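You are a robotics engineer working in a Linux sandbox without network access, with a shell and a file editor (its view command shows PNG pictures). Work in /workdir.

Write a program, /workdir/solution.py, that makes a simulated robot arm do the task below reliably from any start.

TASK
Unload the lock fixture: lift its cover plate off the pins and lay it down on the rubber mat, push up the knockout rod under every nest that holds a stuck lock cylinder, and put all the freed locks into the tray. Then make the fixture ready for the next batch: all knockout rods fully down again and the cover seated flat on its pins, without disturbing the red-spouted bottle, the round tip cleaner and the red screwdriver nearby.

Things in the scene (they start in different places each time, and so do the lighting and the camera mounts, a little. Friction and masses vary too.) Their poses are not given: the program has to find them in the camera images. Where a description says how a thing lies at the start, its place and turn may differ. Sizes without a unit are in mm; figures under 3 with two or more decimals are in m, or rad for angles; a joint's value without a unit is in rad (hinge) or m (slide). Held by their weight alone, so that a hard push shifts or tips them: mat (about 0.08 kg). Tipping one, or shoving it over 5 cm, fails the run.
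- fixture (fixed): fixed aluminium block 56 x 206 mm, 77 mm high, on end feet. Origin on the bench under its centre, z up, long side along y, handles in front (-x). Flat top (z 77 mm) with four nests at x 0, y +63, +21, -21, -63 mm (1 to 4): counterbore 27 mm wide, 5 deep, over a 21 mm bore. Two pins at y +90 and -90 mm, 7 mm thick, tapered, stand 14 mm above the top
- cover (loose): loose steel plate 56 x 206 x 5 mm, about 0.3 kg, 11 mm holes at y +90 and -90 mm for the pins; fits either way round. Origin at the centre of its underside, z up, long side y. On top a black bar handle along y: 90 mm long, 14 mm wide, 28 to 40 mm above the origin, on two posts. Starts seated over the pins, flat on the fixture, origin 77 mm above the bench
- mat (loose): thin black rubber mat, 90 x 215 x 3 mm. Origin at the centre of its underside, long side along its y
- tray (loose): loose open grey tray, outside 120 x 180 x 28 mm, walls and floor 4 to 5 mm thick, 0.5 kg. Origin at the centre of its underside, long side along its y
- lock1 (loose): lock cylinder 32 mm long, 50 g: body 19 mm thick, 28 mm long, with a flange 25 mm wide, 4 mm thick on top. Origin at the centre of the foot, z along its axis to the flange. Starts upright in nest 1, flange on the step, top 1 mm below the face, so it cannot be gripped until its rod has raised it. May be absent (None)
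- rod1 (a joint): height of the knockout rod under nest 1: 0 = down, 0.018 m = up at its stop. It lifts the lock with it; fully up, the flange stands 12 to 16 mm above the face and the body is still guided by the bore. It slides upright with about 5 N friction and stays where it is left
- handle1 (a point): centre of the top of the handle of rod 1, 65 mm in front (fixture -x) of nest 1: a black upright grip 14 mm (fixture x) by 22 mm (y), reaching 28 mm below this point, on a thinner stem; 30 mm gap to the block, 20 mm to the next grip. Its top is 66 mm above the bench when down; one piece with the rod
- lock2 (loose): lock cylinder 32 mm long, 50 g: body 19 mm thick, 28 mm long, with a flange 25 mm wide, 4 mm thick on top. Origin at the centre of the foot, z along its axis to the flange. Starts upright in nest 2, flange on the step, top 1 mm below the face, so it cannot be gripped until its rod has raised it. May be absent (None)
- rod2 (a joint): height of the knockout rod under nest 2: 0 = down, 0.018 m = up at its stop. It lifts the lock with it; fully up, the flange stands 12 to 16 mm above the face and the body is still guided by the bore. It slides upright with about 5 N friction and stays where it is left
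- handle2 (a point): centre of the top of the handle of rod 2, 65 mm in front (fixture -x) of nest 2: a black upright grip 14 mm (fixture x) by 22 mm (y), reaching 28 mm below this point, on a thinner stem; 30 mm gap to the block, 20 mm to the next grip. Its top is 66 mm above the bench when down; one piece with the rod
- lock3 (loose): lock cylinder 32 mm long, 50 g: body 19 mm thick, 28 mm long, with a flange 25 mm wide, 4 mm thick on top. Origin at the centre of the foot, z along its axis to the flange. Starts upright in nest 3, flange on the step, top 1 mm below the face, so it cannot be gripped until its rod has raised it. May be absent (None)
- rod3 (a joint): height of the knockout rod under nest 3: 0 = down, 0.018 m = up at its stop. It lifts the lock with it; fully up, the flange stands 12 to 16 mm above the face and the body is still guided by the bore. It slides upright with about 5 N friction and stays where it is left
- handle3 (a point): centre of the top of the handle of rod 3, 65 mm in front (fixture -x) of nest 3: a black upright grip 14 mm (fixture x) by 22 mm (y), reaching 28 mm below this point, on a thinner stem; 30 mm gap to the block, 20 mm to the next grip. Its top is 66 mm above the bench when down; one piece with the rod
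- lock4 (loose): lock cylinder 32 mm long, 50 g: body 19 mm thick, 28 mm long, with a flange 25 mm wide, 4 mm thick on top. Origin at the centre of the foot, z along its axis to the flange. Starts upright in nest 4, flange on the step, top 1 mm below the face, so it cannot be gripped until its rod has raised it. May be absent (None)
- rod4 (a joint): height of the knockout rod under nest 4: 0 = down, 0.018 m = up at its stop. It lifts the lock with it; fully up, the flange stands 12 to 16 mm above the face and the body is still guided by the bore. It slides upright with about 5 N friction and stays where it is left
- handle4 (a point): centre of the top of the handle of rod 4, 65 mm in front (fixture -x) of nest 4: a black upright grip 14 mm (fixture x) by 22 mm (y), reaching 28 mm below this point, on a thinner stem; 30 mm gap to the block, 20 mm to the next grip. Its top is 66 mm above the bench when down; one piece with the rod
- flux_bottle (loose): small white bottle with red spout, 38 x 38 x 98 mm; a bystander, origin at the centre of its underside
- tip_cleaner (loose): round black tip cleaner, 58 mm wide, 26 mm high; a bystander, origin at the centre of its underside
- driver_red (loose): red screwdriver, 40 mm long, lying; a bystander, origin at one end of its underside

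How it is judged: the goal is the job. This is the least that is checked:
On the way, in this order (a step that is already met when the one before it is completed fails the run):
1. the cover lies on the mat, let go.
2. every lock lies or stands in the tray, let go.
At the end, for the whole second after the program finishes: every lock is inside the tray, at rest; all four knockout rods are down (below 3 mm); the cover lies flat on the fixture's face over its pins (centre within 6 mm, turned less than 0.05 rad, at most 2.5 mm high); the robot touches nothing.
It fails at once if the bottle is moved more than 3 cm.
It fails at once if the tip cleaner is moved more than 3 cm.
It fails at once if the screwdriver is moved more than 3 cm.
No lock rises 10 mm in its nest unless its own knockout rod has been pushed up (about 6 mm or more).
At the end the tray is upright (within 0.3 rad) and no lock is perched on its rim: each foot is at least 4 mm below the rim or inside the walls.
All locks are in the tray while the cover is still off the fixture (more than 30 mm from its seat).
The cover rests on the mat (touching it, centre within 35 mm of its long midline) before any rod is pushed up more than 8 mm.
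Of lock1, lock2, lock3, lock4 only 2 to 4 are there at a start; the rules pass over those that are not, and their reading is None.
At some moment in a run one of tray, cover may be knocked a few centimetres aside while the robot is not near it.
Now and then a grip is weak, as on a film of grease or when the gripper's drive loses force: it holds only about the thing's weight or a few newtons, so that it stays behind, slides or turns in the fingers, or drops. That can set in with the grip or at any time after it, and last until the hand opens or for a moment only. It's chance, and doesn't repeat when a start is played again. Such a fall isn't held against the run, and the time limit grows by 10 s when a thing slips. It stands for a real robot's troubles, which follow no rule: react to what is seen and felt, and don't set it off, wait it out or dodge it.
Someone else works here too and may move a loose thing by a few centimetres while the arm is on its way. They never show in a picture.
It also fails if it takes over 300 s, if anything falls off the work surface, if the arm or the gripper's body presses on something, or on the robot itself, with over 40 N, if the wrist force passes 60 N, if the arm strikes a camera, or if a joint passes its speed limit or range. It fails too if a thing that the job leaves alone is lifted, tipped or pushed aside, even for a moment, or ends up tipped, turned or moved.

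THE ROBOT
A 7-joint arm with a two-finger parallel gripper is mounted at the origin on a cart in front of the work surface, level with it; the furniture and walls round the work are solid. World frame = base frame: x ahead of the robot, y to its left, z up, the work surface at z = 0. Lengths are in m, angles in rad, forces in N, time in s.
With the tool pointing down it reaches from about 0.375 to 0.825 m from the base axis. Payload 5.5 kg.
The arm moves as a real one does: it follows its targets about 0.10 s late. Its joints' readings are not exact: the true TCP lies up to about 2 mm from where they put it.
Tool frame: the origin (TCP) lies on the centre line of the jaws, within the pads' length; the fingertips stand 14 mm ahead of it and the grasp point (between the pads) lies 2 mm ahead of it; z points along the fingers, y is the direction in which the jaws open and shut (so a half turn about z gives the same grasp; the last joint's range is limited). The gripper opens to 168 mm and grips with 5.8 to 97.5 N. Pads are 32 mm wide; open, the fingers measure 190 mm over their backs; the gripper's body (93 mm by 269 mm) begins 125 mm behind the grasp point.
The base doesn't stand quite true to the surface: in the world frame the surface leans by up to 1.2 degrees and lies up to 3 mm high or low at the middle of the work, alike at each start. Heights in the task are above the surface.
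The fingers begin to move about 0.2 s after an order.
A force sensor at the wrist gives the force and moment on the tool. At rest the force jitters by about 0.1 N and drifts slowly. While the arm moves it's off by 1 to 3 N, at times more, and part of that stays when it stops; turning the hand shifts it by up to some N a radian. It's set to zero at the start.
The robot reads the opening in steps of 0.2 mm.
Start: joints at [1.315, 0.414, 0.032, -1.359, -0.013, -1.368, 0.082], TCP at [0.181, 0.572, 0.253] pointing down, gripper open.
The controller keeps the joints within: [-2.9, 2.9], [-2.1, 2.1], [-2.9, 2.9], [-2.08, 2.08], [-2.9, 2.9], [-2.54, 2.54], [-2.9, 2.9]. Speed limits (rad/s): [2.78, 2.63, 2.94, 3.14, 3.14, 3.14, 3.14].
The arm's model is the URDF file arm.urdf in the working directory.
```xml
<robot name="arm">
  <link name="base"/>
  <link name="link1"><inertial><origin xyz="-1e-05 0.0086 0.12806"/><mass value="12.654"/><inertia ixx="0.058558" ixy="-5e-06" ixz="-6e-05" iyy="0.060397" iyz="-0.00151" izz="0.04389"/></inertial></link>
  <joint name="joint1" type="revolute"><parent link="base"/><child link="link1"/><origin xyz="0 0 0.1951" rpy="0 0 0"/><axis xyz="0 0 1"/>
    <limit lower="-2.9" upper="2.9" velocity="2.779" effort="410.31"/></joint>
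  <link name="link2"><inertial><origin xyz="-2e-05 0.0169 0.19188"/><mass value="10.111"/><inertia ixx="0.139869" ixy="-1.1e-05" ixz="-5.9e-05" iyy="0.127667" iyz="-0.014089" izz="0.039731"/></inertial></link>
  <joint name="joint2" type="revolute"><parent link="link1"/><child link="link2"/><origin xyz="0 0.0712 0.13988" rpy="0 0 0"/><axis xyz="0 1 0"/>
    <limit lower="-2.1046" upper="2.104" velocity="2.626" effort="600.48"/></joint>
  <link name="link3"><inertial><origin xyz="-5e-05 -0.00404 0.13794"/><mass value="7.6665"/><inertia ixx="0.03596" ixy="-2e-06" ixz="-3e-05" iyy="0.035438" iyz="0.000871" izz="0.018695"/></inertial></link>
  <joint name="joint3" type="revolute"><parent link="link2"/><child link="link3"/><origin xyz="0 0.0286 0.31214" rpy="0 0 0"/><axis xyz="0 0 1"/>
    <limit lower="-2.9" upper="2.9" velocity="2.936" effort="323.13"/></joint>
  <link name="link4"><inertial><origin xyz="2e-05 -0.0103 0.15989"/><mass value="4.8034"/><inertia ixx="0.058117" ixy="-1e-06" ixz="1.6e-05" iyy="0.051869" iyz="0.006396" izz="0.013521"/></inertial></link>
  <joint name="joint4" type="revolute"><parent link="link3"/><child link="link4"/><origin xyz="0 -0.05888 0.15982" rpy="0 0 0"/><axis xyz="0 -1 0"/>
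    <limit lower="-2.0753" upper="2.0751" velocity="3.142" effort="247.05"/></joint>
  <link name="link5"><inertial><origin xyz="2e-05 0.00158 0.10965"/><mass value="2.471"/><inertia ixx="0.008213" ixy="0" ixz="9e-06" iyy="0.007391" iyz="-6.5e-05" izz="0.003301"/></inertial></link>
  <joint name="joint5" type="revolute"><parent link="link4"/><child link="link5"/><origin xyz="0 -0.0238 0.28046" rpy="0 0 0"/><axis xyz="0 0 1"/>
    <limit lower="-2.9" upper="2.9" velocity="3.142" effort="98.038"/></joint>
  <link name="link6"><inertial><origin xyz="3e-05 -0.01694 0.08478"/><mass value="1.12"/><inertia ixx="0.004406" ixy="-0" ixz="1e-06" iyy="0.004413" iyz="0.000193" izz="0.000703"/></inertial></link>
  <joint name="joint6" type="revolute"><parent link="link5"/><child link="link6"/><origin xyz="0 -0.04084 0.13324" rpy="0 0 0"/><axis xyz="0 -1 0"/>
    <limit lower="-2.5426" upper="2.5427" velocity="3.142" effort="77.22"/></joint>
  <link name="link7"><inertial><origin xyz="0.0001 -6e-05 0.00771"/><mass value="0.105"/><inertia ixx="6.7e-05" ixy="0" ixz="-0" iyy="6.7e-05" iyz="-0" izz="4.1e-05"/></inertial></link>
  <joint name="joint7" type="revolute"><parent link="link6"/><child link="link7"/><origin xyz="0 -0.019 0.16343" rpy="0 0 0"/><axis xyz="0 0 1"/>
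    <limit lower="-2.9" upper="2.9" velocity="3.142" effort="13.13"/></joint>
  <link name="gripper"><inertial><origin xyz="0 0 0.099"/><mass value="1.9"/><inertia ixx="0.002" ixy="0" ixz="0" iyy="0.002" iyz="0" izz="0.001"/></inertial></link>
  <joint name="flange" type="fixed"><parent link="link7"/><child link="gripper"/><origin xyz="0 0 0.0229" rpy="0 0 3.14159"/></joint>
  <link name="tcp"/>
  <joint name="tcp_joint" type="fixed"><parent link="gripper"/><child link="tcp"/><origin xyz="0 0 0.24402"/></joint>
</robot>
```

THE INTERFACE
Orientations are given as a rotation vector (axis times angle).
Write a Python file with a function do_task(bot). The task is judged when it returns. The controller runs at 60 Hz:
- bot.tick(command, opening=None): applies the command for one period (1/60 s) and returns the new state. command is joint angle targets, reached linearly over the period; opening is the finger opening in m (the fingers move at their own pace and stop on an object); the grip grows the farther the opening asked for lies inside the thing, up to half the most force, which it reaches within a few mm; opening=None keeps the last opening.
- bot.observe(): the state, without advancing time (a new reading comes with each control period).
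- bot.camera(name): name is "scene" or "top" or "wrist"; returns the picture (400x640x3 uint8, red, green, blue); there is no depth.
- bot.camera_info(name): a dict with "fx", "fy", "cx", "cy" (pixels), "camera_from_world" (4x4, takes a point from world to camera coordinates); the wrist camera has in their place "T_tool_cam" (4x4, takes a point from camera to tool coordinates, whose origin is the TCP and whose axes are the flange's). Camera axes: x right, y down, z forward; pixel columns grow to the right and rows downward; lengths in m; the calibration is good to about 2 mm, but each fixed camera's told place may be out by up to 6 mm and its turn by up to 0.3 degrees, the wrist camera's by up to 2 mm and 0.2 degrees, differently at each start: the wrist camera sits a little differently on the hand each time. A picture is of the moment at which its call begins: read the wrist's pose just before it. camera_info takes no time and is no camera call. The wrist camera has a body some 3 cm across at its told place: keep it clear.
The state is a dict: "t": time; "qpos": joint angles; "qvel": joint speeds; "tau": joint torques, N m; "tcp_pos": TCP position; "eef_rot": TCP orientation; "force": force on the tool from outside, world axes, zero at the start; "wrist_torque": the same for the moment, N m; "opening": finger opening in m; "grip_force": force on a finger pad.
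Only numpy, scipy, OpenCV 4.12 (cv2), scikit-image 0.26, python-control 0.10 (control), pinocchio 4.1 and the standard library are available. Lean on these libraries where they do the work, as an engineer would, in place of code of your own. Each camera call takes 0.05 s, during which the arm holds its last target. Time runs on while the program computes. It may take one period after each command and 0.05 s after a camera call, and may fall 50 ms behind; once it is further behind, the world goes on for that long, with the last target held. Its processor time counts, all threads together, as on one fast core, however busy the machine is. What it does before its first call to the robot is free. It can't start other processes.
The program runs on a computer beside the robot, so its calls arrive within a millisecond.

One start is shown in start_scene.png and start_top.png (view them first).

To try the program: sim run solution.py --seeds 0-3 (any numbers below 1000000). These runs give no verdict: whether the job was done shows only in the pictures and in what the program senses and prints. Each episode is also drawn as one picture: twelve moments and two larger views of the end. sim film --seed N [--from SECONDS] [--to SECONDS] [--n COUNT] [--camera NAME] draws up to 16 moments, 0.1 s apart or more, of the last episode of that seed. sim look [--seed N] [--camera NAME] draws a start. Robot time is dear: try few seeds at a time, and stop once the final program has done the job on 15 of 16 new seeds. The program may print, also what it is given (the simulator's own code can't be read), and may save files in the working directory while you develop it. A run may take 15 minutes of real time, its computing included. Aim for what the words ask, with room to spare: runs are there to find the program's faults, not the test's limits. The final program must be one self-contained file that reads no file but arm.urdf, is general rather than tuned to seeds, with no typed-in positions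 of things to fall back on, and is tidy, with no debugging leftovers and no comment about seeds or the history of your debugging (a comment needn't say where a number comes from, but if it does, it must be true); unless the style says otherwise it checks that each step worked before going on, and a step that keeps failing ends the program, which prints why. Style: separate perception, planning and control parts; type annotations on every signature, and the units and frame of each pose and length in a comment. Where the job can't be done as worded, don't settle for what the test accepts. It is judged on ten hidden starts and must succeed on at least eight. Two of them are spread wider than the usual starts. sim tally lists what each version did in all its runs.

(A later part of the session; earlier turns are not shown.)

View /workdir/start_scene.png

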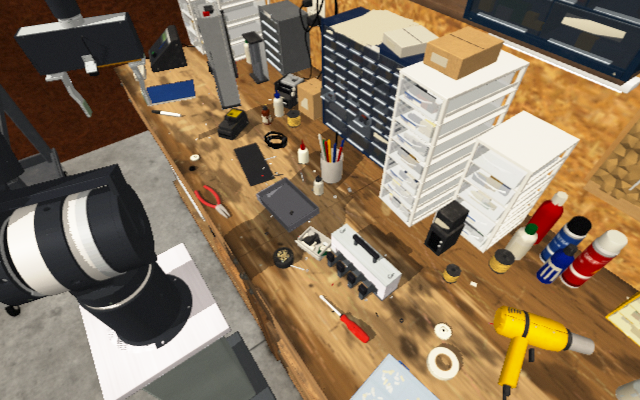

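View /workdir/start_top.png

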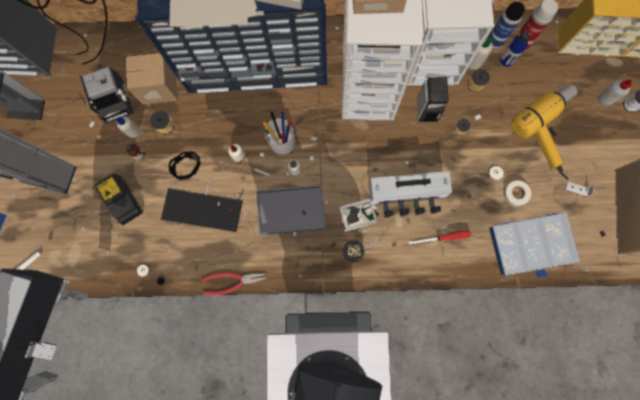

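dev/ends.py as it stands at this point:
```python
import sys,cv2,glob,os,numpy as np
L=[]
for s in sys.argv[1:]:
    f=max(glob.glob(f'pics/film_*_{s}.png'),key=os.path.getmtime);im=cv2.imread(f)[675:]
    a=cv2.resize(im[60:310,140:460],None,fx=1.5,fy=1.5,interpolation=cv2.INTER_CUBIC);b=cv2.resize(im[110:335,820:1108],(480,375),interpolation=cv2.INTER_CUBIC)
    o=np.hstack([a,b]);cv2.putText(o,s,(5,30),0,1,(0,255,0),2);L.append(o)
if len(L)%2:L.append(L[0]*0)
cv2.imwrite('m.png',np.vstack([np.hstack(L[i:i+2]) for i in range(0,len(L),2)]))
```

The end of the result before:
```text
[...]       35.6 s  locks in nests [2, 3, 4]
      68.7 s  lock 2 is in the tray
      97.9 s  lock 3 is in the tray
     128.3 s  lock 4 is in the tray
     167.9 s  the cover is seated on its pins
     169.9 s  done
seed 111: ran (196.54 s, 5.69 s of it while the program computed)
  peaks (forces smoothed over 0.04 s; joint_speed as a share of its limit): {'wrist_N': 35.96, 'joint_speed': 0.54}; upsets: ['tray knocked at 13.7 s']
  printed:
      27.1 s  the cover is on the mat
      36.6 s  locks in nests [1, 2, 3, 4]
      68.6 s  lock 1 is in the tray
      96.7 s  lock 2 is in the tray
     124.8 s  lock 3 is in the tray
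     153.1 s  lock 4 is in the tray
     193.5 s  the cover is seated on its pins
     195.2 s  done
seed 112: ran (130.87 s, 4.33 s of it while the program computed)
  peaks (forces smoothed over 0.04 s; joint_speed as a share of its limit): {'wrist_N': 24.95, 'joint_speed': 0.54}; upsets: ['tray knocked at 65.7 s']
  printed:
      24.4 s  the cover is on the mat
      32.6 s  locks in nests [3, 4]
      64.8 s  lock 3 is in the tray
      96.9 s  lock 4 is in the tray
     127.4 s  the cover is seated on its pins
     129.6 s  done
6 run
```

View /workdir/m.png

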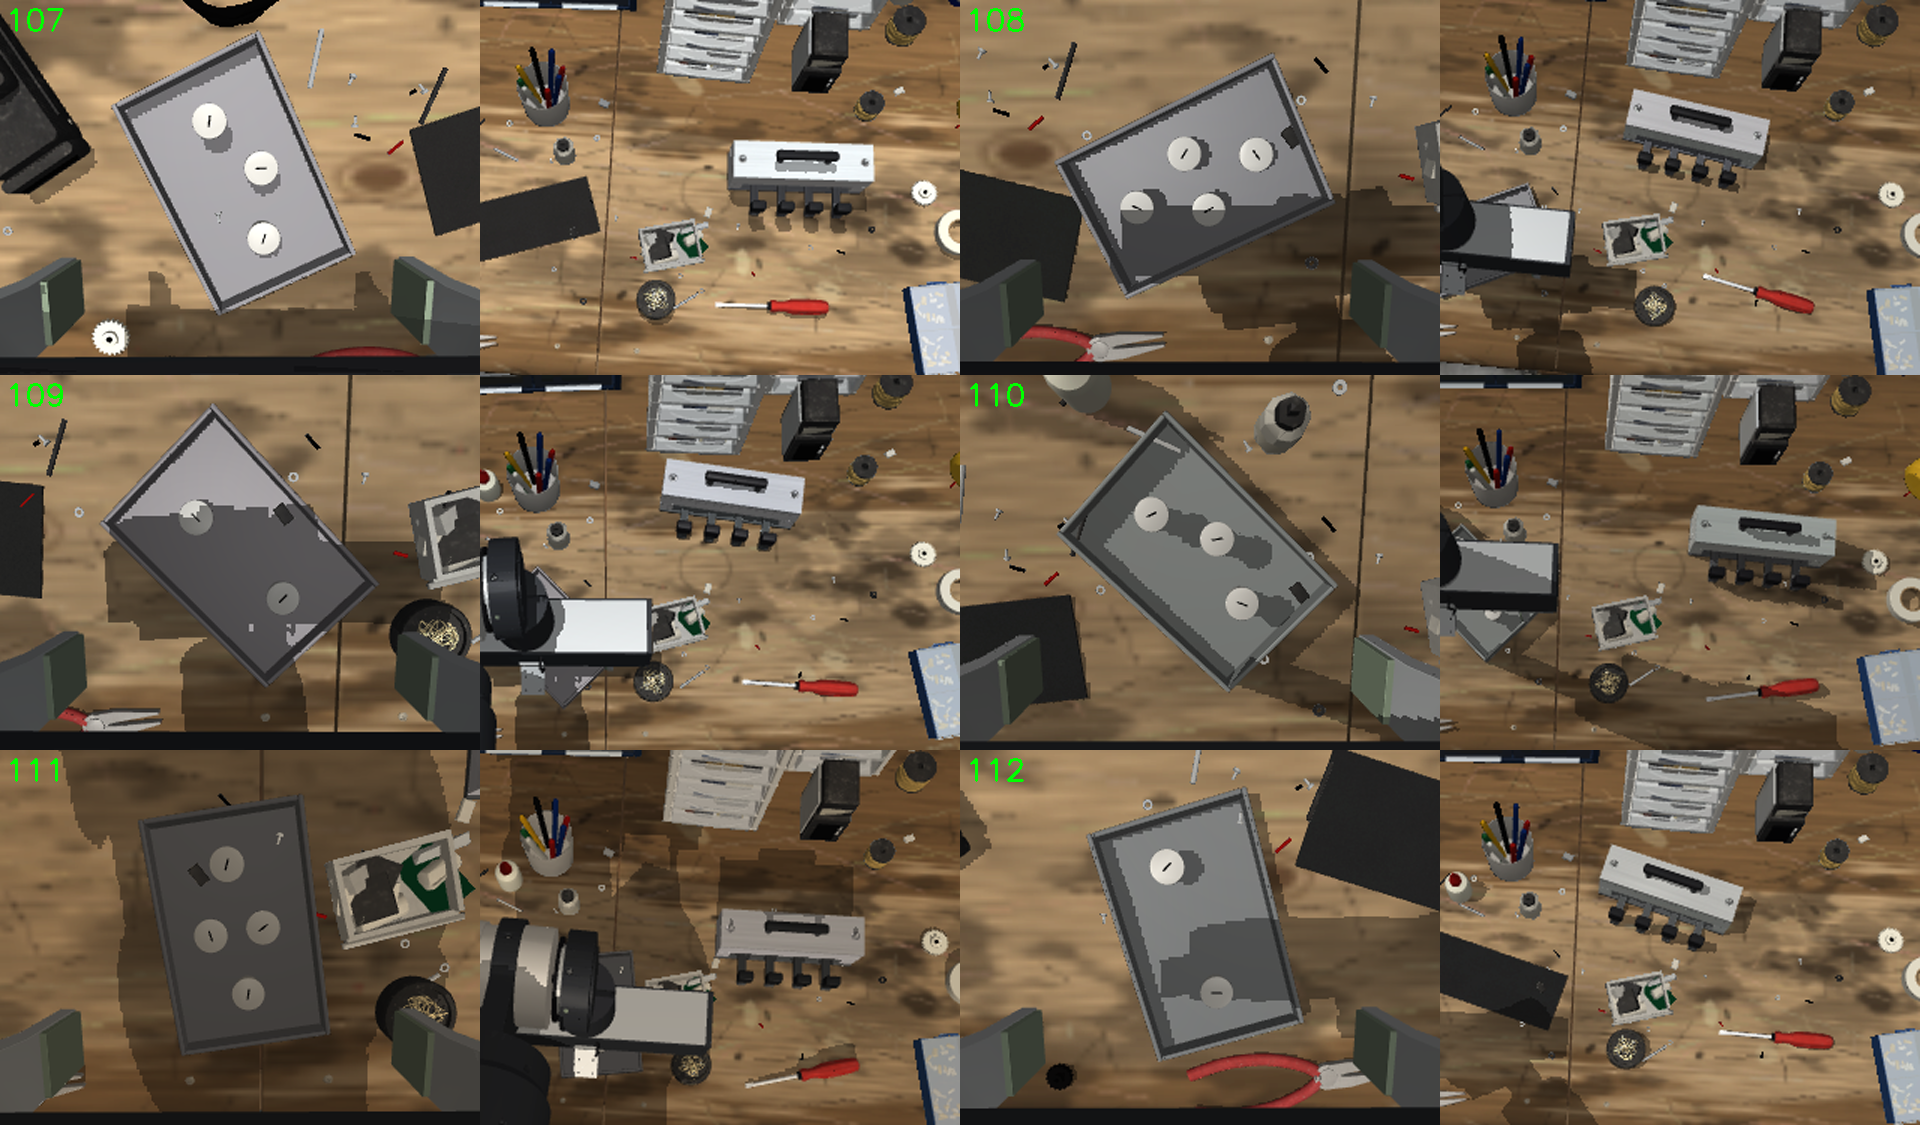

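```bash
cd /workdir && md5sum solution.py && sim run solution.py --seeds 113-119 | grep -vE "rod . is down|drawn"; python dev/ends.py 113 114 115 116 117 118 119
```

```text
6e2634a6aaf9914fee0d44e7b593e924  solution.py
seed 113: ran (130.63 s, 4.22 s of it while the program computed)
  peaks (forces smoothed over 0.04 s; joint_speed as a share of its limit): {'wrist_N': 23.62, 'joint_speed': 0.54}
  printed:
      24.6 s  the cover is on the mat
      33.4 s  locks in nests [2, 3]
      65.9 s  lock 2 is in the tray
      96.4 s  lock 3 is in the tray
     126.9 s  the cover is seated on its pins
     129.3 s  done
seed 114: ran (134.56 s, 4.64 s of it while the program computed)
  peaks (forces smoothed over 0.04 s; joint_speed as a share of its limit): {'wrist_N': 22.69, 'joint_speed': 0.54}; upsets: ['tray knocked at 9.5 s']
  printed:
      25.4 s  the cover is on the mat
      34.5 s  locks in nests [1, 2]
      69.5 s  lock 1 is in the tray
      99.7 s  lock 2 is in the tray
     130.8 s  the cover is seated on its pins
     133.3 s  done
seed 115: ran (172.41 s, 4.72 s of it while the program computed)
  peaks (forces smoothed over 0.04 s; joint_speed as a share of its limit): {'wrist_N': 33.92, 'joint_speed': 0.54}; upsets: ['tray knocked at 36.5 s']
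  printed:
      25.0 s  the cover is on the mat
      33.9 s  locks in nests [1, 2, 4]
      68.7 s  lock 1 is in the tray
     100.6 s  lock 2 is in the tray
     132.4 s  lock 4 is in the tray
     168.2 s  the cover is seated on its pins
     171.1 s  done
seed 116: ran (201.4 s, 5.37 s of it while the program computed)
  peaks (forces smoothed over 0.04 s; joint_speed as a share of its limit): {'wrist_N': 26.21, 'joint_speed': 0.54}; upsets: ['cover knocked at 50.4 s']
  printed:
      25.7 s  the cover is on the mat
      34.5 s  locks in nests [1, 2, 3, 4]
      67.5 s  lock 1 is in the tray
      97.3 s  lock 2 is in the tray
     127.8 s  lock 3 is in the tray
     158.7 s  lock 4 is in the tray
     197.6 s  the cover is seated on its pins
     200.1 s  done
seed 117: ran (224.72 s, 5.86 s of it while the program computed)
  peaks (forces smoothed over 0.04 s; joint_speed as a share of its limit): {'wrist_N': 27.96, 'joint_speed': 0.54}; upsets: ['mat was moved 29 mm at 3.3 s', 'tray knocked at 53.0 s']
  printed:
      25.5 s  the cover is on the mat
      34.2 s  locks in nests [1, 2, 3, 4]
      68.8 s  lock 1 is in the tray
     101.2 s  lock 2 is in the tray
     132.3 s  lock 3 is in the tray
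     150.1 s  lock 4 has been lost
     180.7 s  lock 4 is in the tray
     220.4 s  the cover is seated on its pins
     223.4 s  done
seed 118: ran (179.18 s, 5.12 s of it while the program computed)
  peaks (forces smoothed over 0.04 s; joint_speed as a share of its limit): {'wrist_N': 31.73, 'joint_speed': 0.54}; upsets: ['mat was moved 15 mm at 3.5 s', 'tray knocked at 25.1 s']
  printed:
      25.5 s  the cover is on the mat
      35.1 s  locks in nests [2, 3, 4]
      71.9 s  lock 2 is in the tray
     102.5 s  lock 3 is in the tray
     133.9 s  lock 4 is in the tray
     165.9 s  the cover has stopped short of its seat
     175.1 s  the cover is seated on its pins
     177.9 s  done
seed 119: ran (234.42 s, 6.25 s of it while the program computed)
  peaks (forces smoothed over 0.04 s; joint_speed as a share of its limit): {'wrist_N': 28.26, 'joint_speed': 0.54}; upsets: ['mat was moved 27 mm at 3.5 s', 'cover knocked at 41.6 s']
  printed:
      25.7 s  the cover is on the mat
      34.4 s  locks in nests [1, 2, 3, 4]
      46.2 s  the cover may have been knocked off the mat
      68.2 s  the cover is on the mat
      98.5 s  lock 1 is in the tray
     130.0 s  lock 2 is in the tray
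     160.5 s  lock 3 is in the tray
     191.8 s  lock 4 is in the tray
     230.5 s  the cover is seated on its pins
     233.1 s  done
7 run
```

View /workdir/m.png

```bash
cd /workdir && sim tally | tail -40; cat dev/ends.py; ls
```

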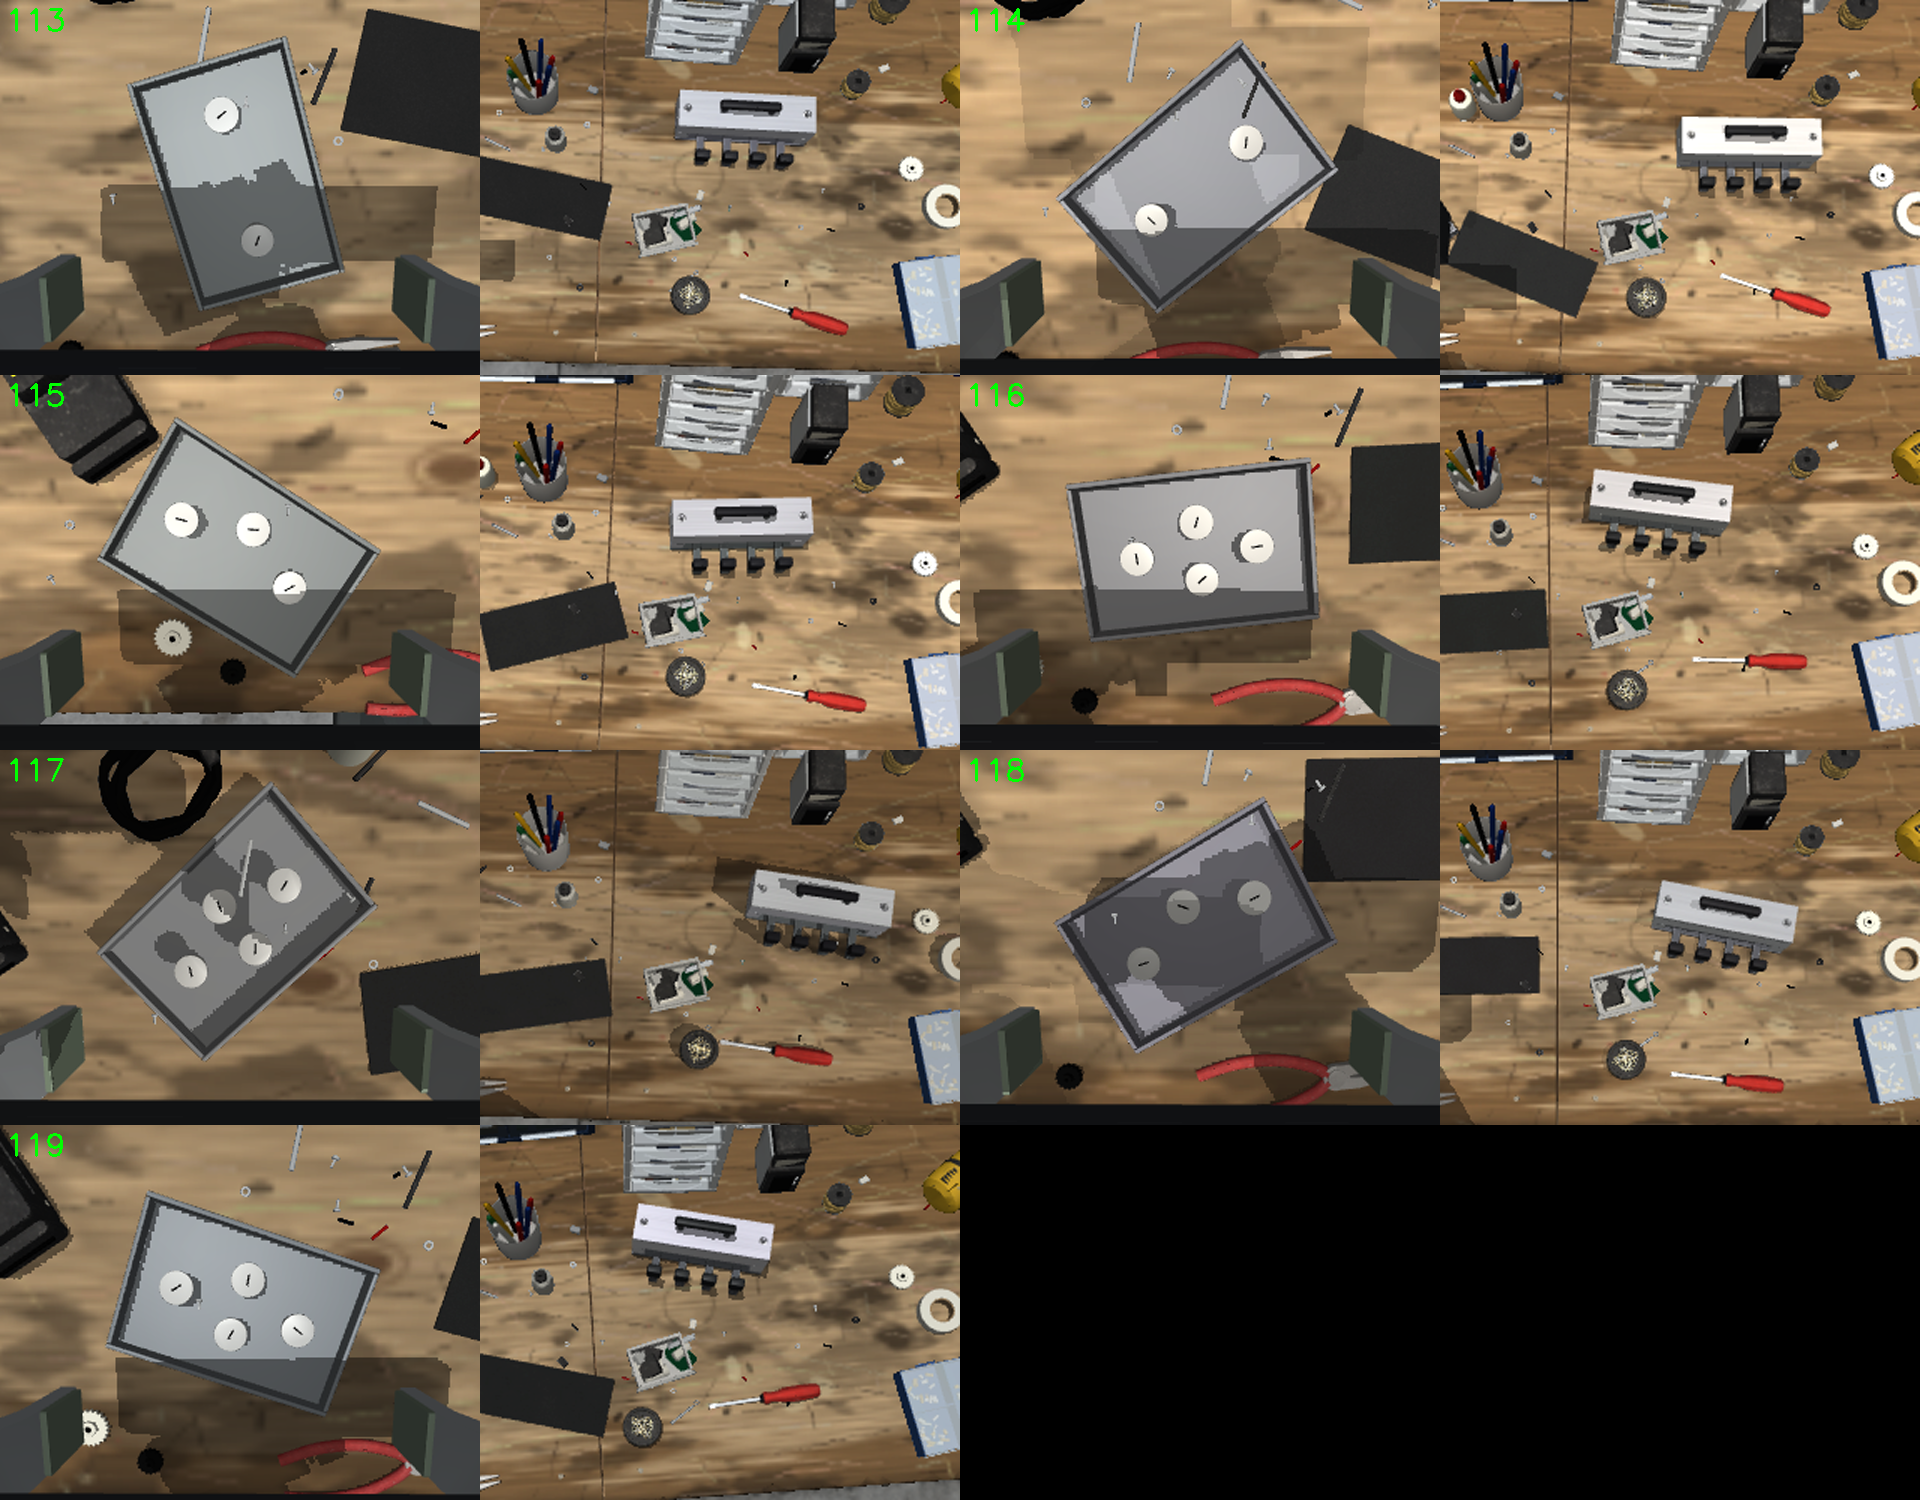

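```text
version 1, dev/p0.py: 1 runs, on seeds 2; peak wrist force 0 N, highest fall 0 mm, largest shift of a thing to be left alone 0 mm
version 2, dev/p1.py: 1 runs, on seeds 2; peak wrist force 2 N, highest fall 0 mm, largest shift of a thing to be left alone 0 mm
version 3, dev/p2.py: 1 runs, on seeds 2; peak wrist force 39 N, highest fall 0 mm, largest shift of a thing to be left alone 0 mm
version 4, dev/dbg.py: 2 runs, on seeds 2-3; peak wrist force 27 N, highest fall 0 mm, largest shift of a thing to be left alone 0 mm
version 5, dev/dbg.py: 2 runs, on seeds 3-4; peak wrist force 33 N, highest fall 0 mm, largest shift of a thing to be left alone 0 mm
version 6, dev/dbg.py: 2 runs, on seeds 5-6; peak wrist force 33 N, highest fall 103 mm, largest shift of a thing to be left alone 0 mm
version 7, dev/dbg.py: 3 runs, on seeds 7-9; peak wrist force 26 N, highest fall 80 mm, largest shift of a thing to be left alone 44 mm
version 8, dev/dbg.py: 1 runs, on seeds 27; peak wrist force 22 N, highest fall 1 mm, largest shift of a thing to be left alone 0 mm
version 9, dev/dbg.py: 1 runs, on seeds 7; peak wrist force 5 N, highest fall 34 mm, largest shift of a thing to be left alone 0 mm
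version 10, solution.py: 4 runs, on seeds 100-103; peak wrist force 69 N, highest fall 2 mm, largest shift of a thing to be left alone 0 mm
version 11, solution.py as it stands: 17 runs, on seeds 100,104-119; peak wrist force 36 N, highest fall 3 mm, largest shift of a thing to be left alone 0 mm
import sys,cv2,glob,os,numpy as np
L=[]
for s in sys.argv[1:]:
    f=max(glob.glob(f'pics/film_*_{s}.png'),key=os.path.getmtime);im=cv2.imread(f)[675:]
    a=cv2.resize(im[60:310,140:460],None,fx=1.5,fy=1.5,interpolation=cv2.INTER_CUBIC);b=cv2.resize(im[110:335,820:1108],(480,375),interpolation=cv2.INTER_CUBIC)
    o=np.hstack([a,b]);cv2.putText(o,s,(5,30),0,1,(0,255,0),2);L.append(o)
if len(L)%2:L.append(L[0]*0)
cv2.imwrite('m.png',np.vstack([np.hstack(L[i:i+2]) for i in range(0,len(L),2)]))
arm.urdf
dev
m.png
m2.png
pics
solution.py
start_scene.png
start_top.png
```

```bash
cd /workdir && sim film --seed 117 --from 143 --to 158 --n 12 --camera wrist; sim film --seed 118 --from 158 --to 175 --n 12 --camera wrist; ls -lt --time-style=full-iso pics | grep -E "_(7|8|9)\.png|_(7|8|9)_" | head -20; cat dev/inj_cover.py; grep -n "has been lost" -B25 -A12 solution.py | sed -n 1,110p
```

```text
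picture: /workdir/pics/part_1_117.png
picture: /workdir/pics/part_2_118.png
-rw-r--r-- 1 agent agent 1066818 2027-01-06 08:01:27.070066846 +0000 film_14_7.png
-rw-r--r-- 1 agent agent 1088925 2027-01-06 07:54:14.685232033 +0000 film_12_9.png
-rw-r--r-- 1 agent agent 1078719 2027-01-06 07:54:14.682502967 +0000 film_12_8.png
-rw-r--r-- 1 agent agent 1103321 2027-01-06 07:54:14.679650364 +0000 film_12_7.png
-rw-r--r-- 1 agent agent 1097803 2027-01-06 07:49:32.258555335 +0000 film_9_6.png
-rw-r--r-- 1 agent agent 1108016 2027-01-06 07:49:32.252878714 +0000 film_9_5.png
-rw-r--r-- 1 agent agent 1122248 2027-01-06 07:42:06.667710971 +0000 film_7_4.png
-rw-r--r-- 1 agent agent  962992 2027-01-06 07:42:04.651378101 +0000 film_7_3.png
-rw-r--r-- 1 agent agent  283418 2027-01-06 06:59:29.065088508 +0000 look_9.png
-rw-r--r-- 1 agent agent  299720 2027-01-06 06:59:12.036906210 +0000 look_8.png
-rw-r--r-- 1 agent agent  302242 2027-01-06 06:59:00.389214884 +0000 look_7.png
ST={'n':0,'left':0,'armed':False}
def inject(s):
    if ST['armed'] and s.least_opening>.05 and s.state['tcp_pos'][2]>.15 and (s.state['tcp_pos'][1]-ST['y'])*ST['sg']>0:
        ST['armed']=False; ST['left']=8; ST['o']=s.opening; s.opening=.097; dbg('INJECT',s.state['tcp_pos'])
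    elif ST['left']:
        ST['left']-=1
        if not ST['left']: s.opening=ST['o']
def run(s):
    s.survey(); fy=s.fixture[1,3]; my=s.mat[1,3]
    for k,(a,b) in enumerate(((.25,.15),(.3,.3))):
        ST.update(armed=True,sg=1,y=fy+a*(my-fy)-.02); s.cover_to_mat()
        if k==0: s.inspect_fixture(); s.find_cover()
        ST.update(armed=True,sg=-1,y=fy+b*(my-fy)+.02)
        s.move_cover("seated",s.is_seated,s.seat_cover,s.seat)
Job.run=run
1382-            arm.travel(shifted(down, z=ROD_STROKE + 0.005), across_z)
1383-            arm.set_fingers(0.0)
1384-            stopped = arm.creep((z + 0.005, BRISK), (z - 0.010, CREEP), limit=limit)
1385-            if stopped and abs(arm.tool[2, 3] - z) < 0.002:
1386-                self.say(f"rod {nest + 1} is down")
1387-                return
1388-        raise Failure(f"rod {nest + 1} does not go down")
1389-
1390-    # The locks
1391-
1392-    def unload(self, nest: int) -> None:
1393-        """Free the lock in a nest and bring it to the tray, following it up if it is lost on the way."""
1394-        arm, name = self.arm, f"lock {nest + 1}"
1395-        place: int | Pose | None = nest  # a nest, a world pose, or None for the tray
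1396-        for attempt in range(TRIES):
1397-            try:
1398-                if isinstance(place, int):
1399-                    if place not in self.raised or attempt > 1:
1400-                        self.raise_rod(place)
1401-                    in_hand = self.pick_from_nest(place, careful=attempt > 0)
1402-                else:
1403-                    in_hand = self.pick_loose(place)
1404-                self.put_in_tray(in_hand)
1405-                place = None
1406-            except Dropped:
1407:                self.say(f"{name} has been lost")
1408-                lost_at = arm.tool
1409-                arm.let_go(LOCK_OPENING)
1410-                place = self.find_lock(lost_at)
1411-            if place is None:
1412-                self.watch("tray", self.planner.viewpoint(self.tray, 0.04))
1413-                self.say(f"{name} is in the tray")
1414-                return
1415-        raise Failure(f"{name} is not in the tray after {TRIES} tries")
1416-
1417-    def find_lock(self, lost_at: Pose) -> int | Pose | None:
1418-        """Where a lock lost at a tool pose is: a nest, a world pose, or None for the tray."""
1419-        before = {name: view for name, (_, view) in self.lookouts.items()}
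```

View /workdir/pics/part_1_117.png

View /workdir/pics/part_2_118.png

View /workdir/pics/film_12_7.png

View /workdir/pics/film_12_8.png

View /workdir/pics/film_12_9.png

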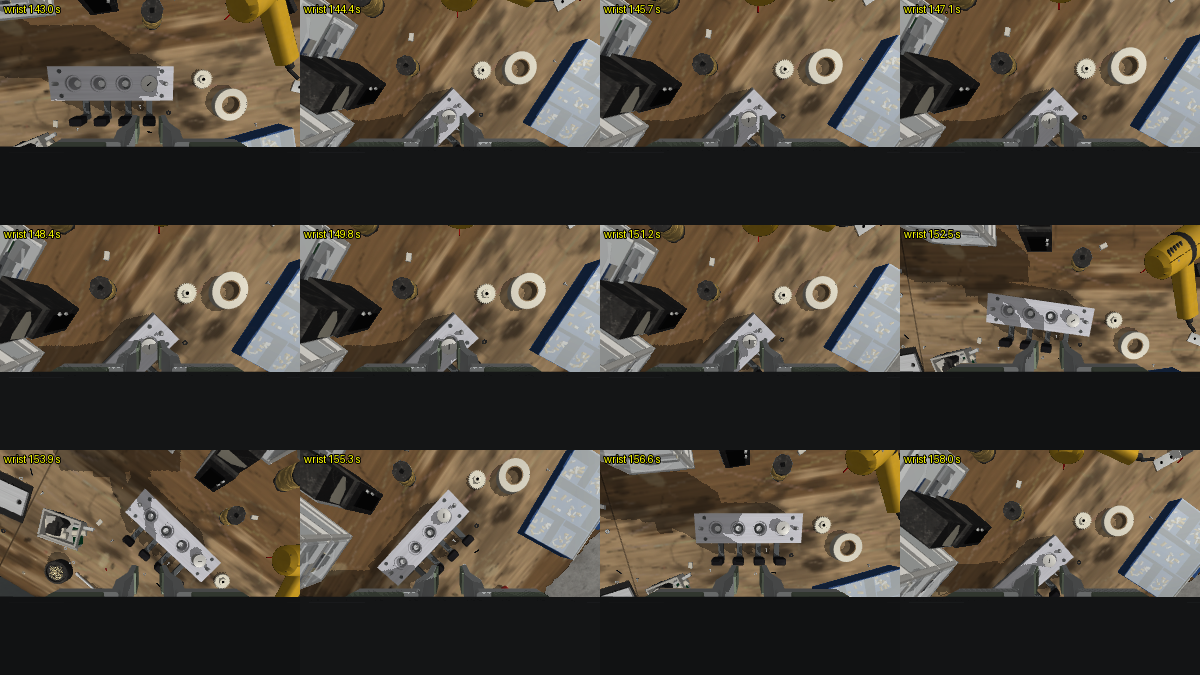

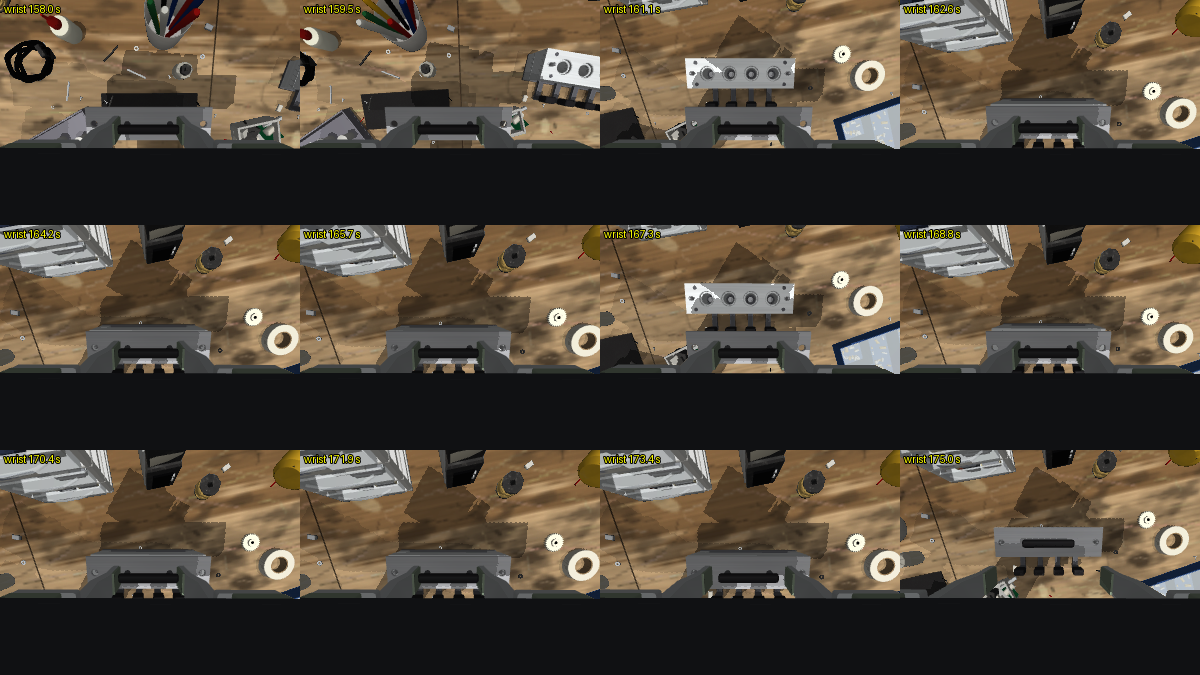

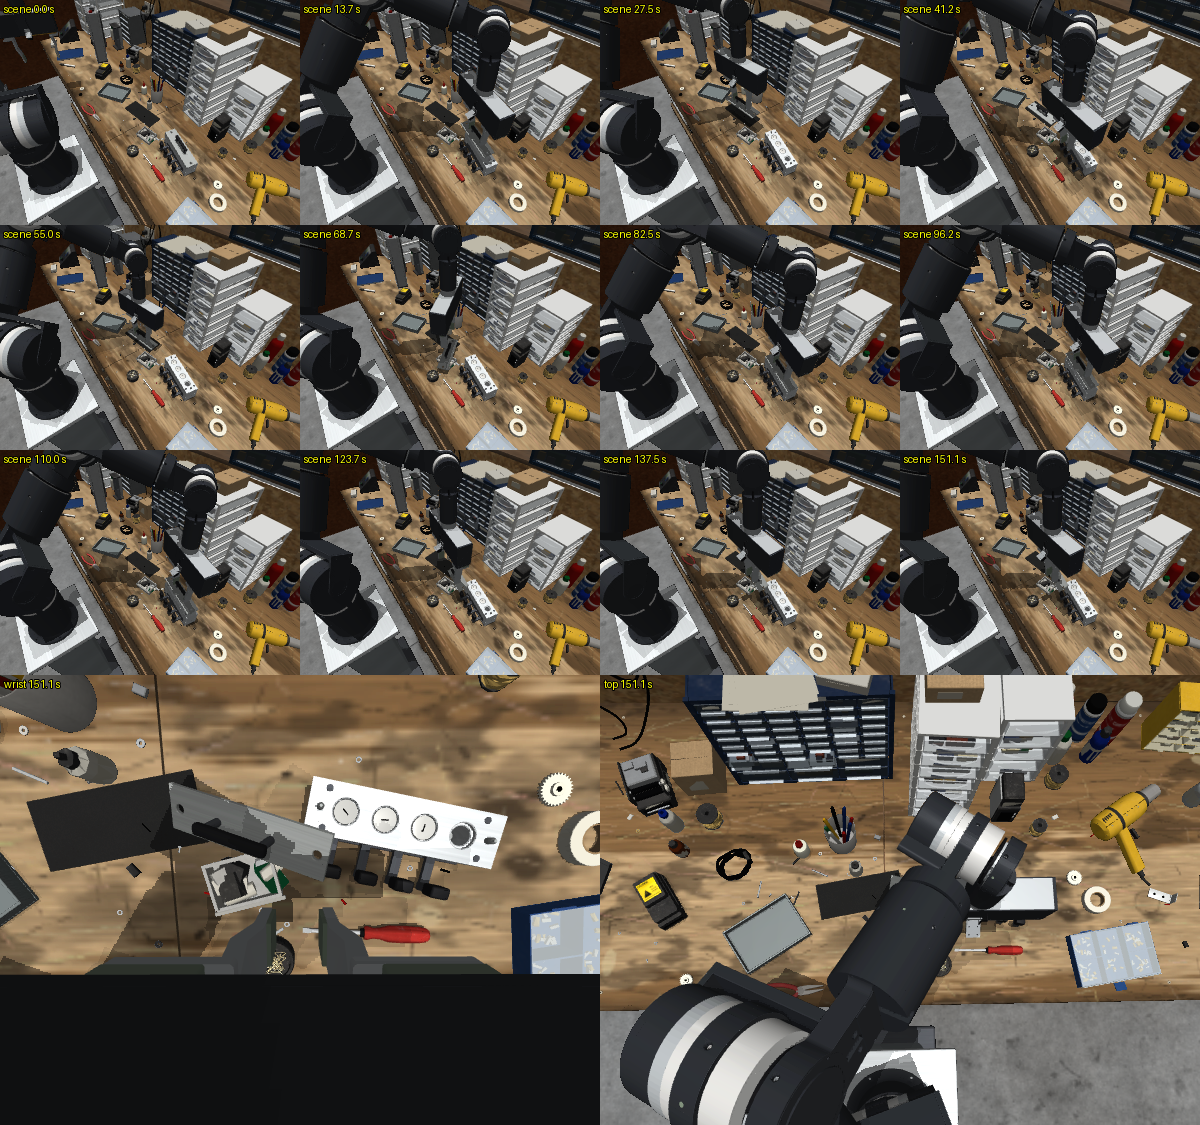

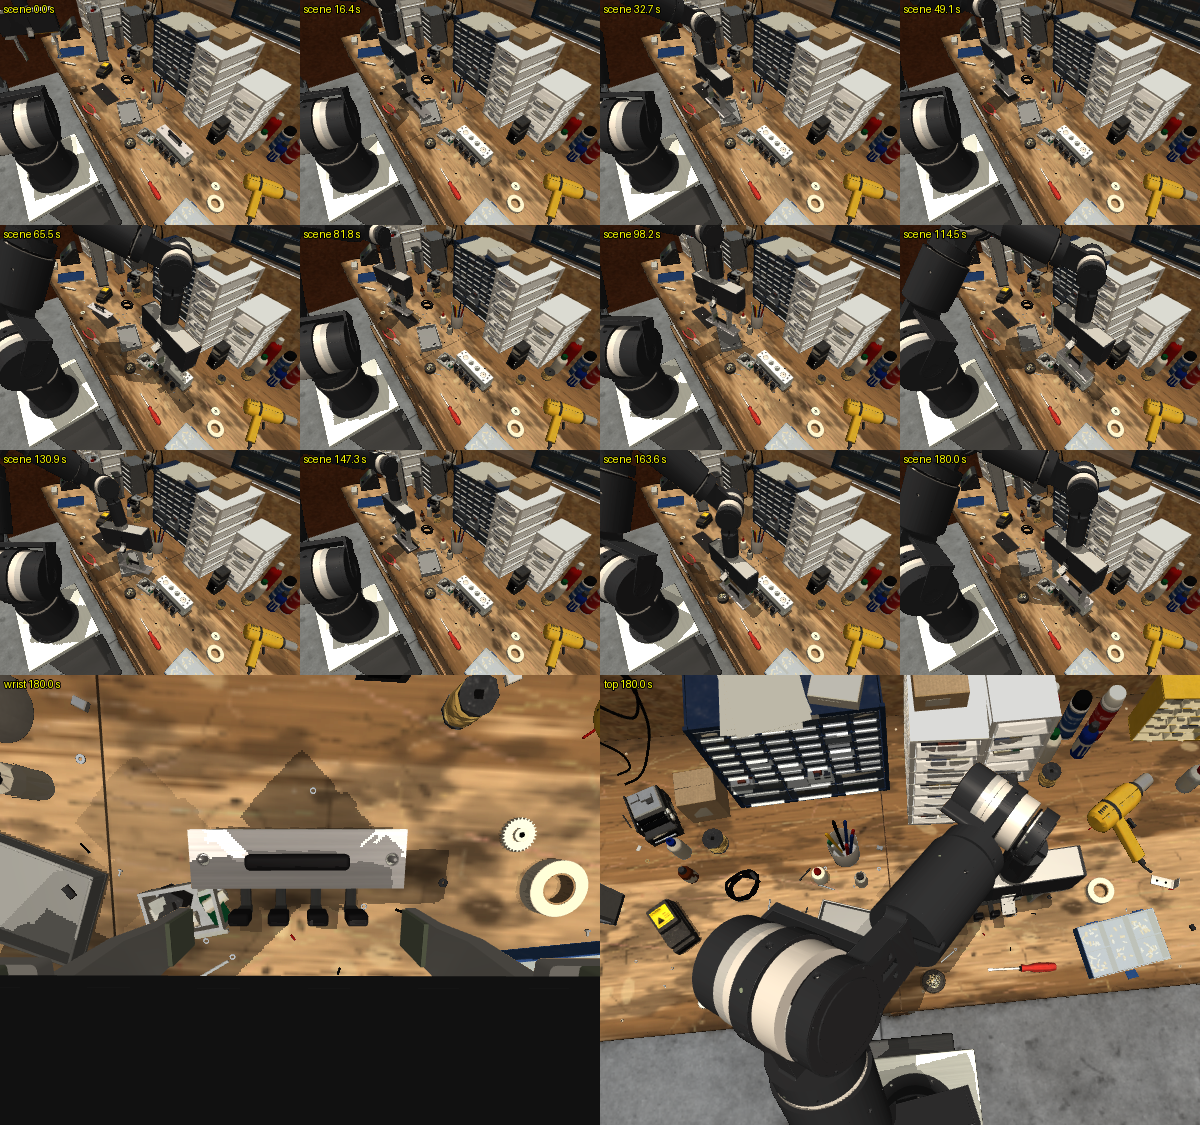

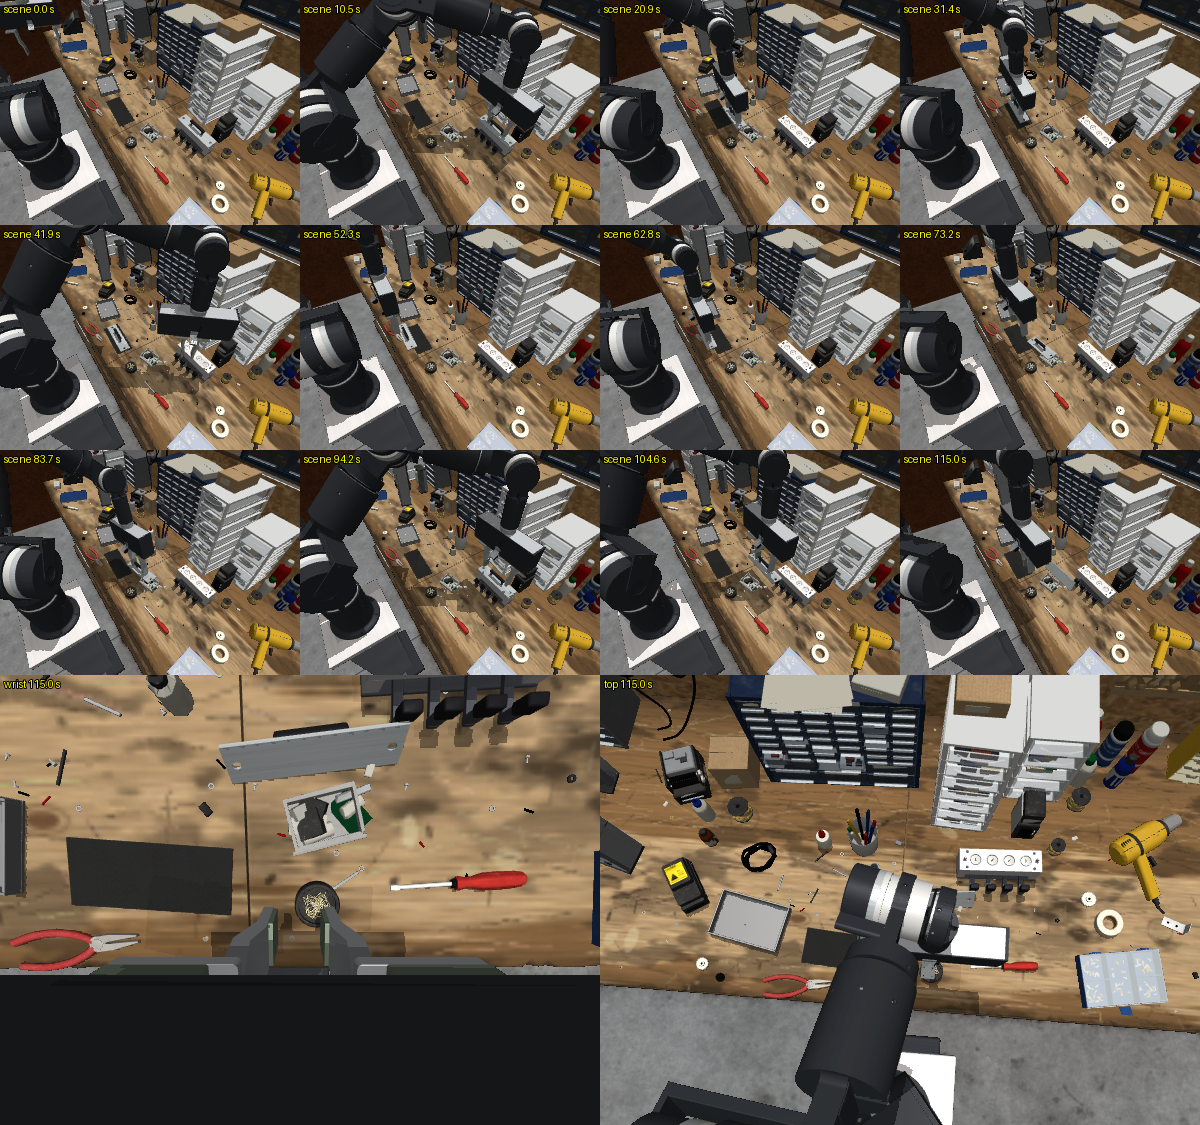

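```bash
cd /workdir && sim film --seed 8 --from 150 --to 168 --n 16 --camera scene
```

```text
picture: /workdir/pics/part_3_8.png
```

View /workdir/pics/part_3_8.png

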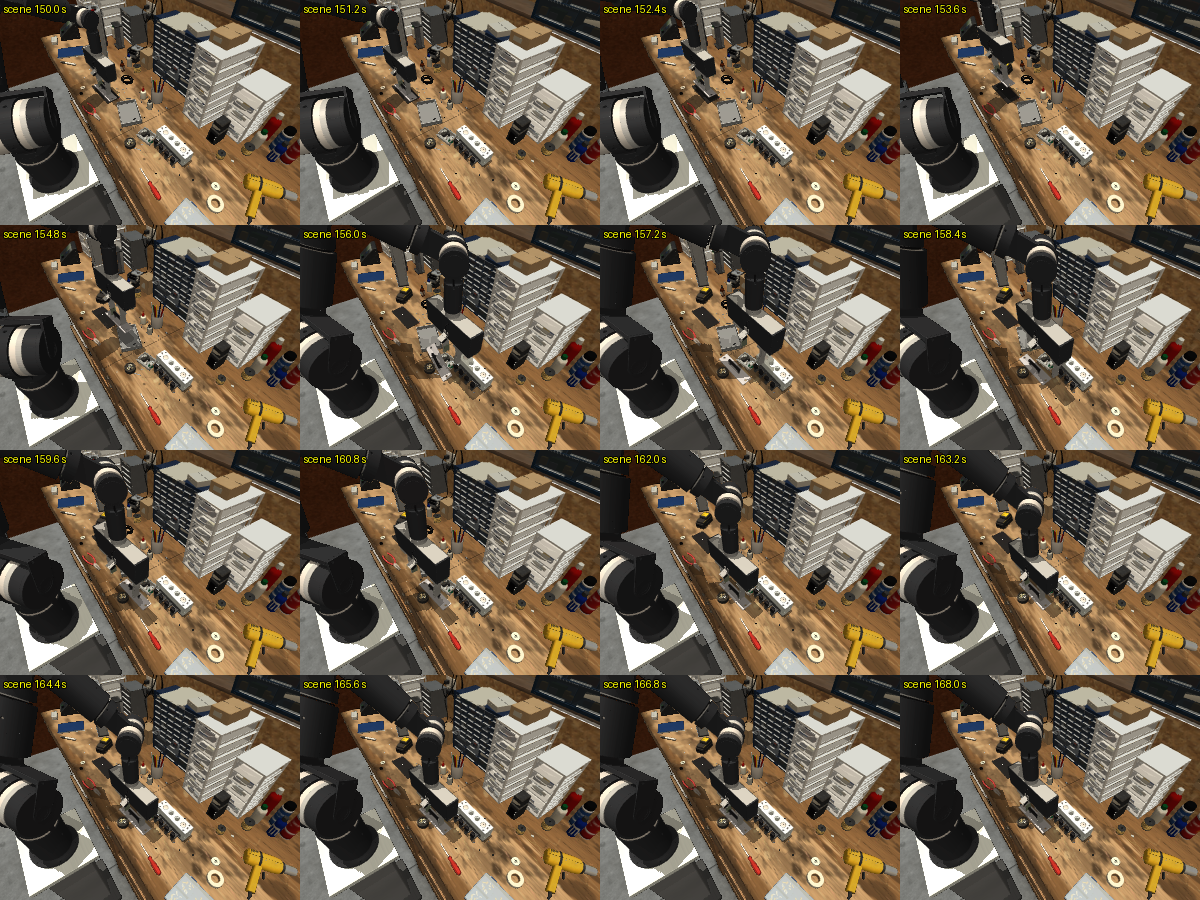

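```bash
cd /workdir && rm -f m.png m2.png && md5sum solution.py && python -c "import ast;ast.parse(open('solution.py').read())" && grep -nE "^(import|from) |open\(|urdf|seed" solution.py
```

```text
6e2634a6aaf9914fee0d44e7b593e924  solution.py
7:from a thing's own frame to the world (robot base) frame, unless a comment names another frame.
9:from __future__ import annotations
11:import contextlib
12:import copy
13:import itertools
14:from dataclasses import dataclass
15:from typing import Any, Callable, Iterable, Sequence
17:import cv2
18:import numpy as np
19:import pinocchio as pin
20:from scipy.interpolate import CubicSpline
21:from scipy.ndimage import map_coordinates
22:from scipy.optimize import differential_evolution, least_squares
23:from scipy.signal import correlate
24:from scipy.spatial.transform import Rotation
666:        self.model = pin.buildModelFromUrdf("arm.urdf")
```

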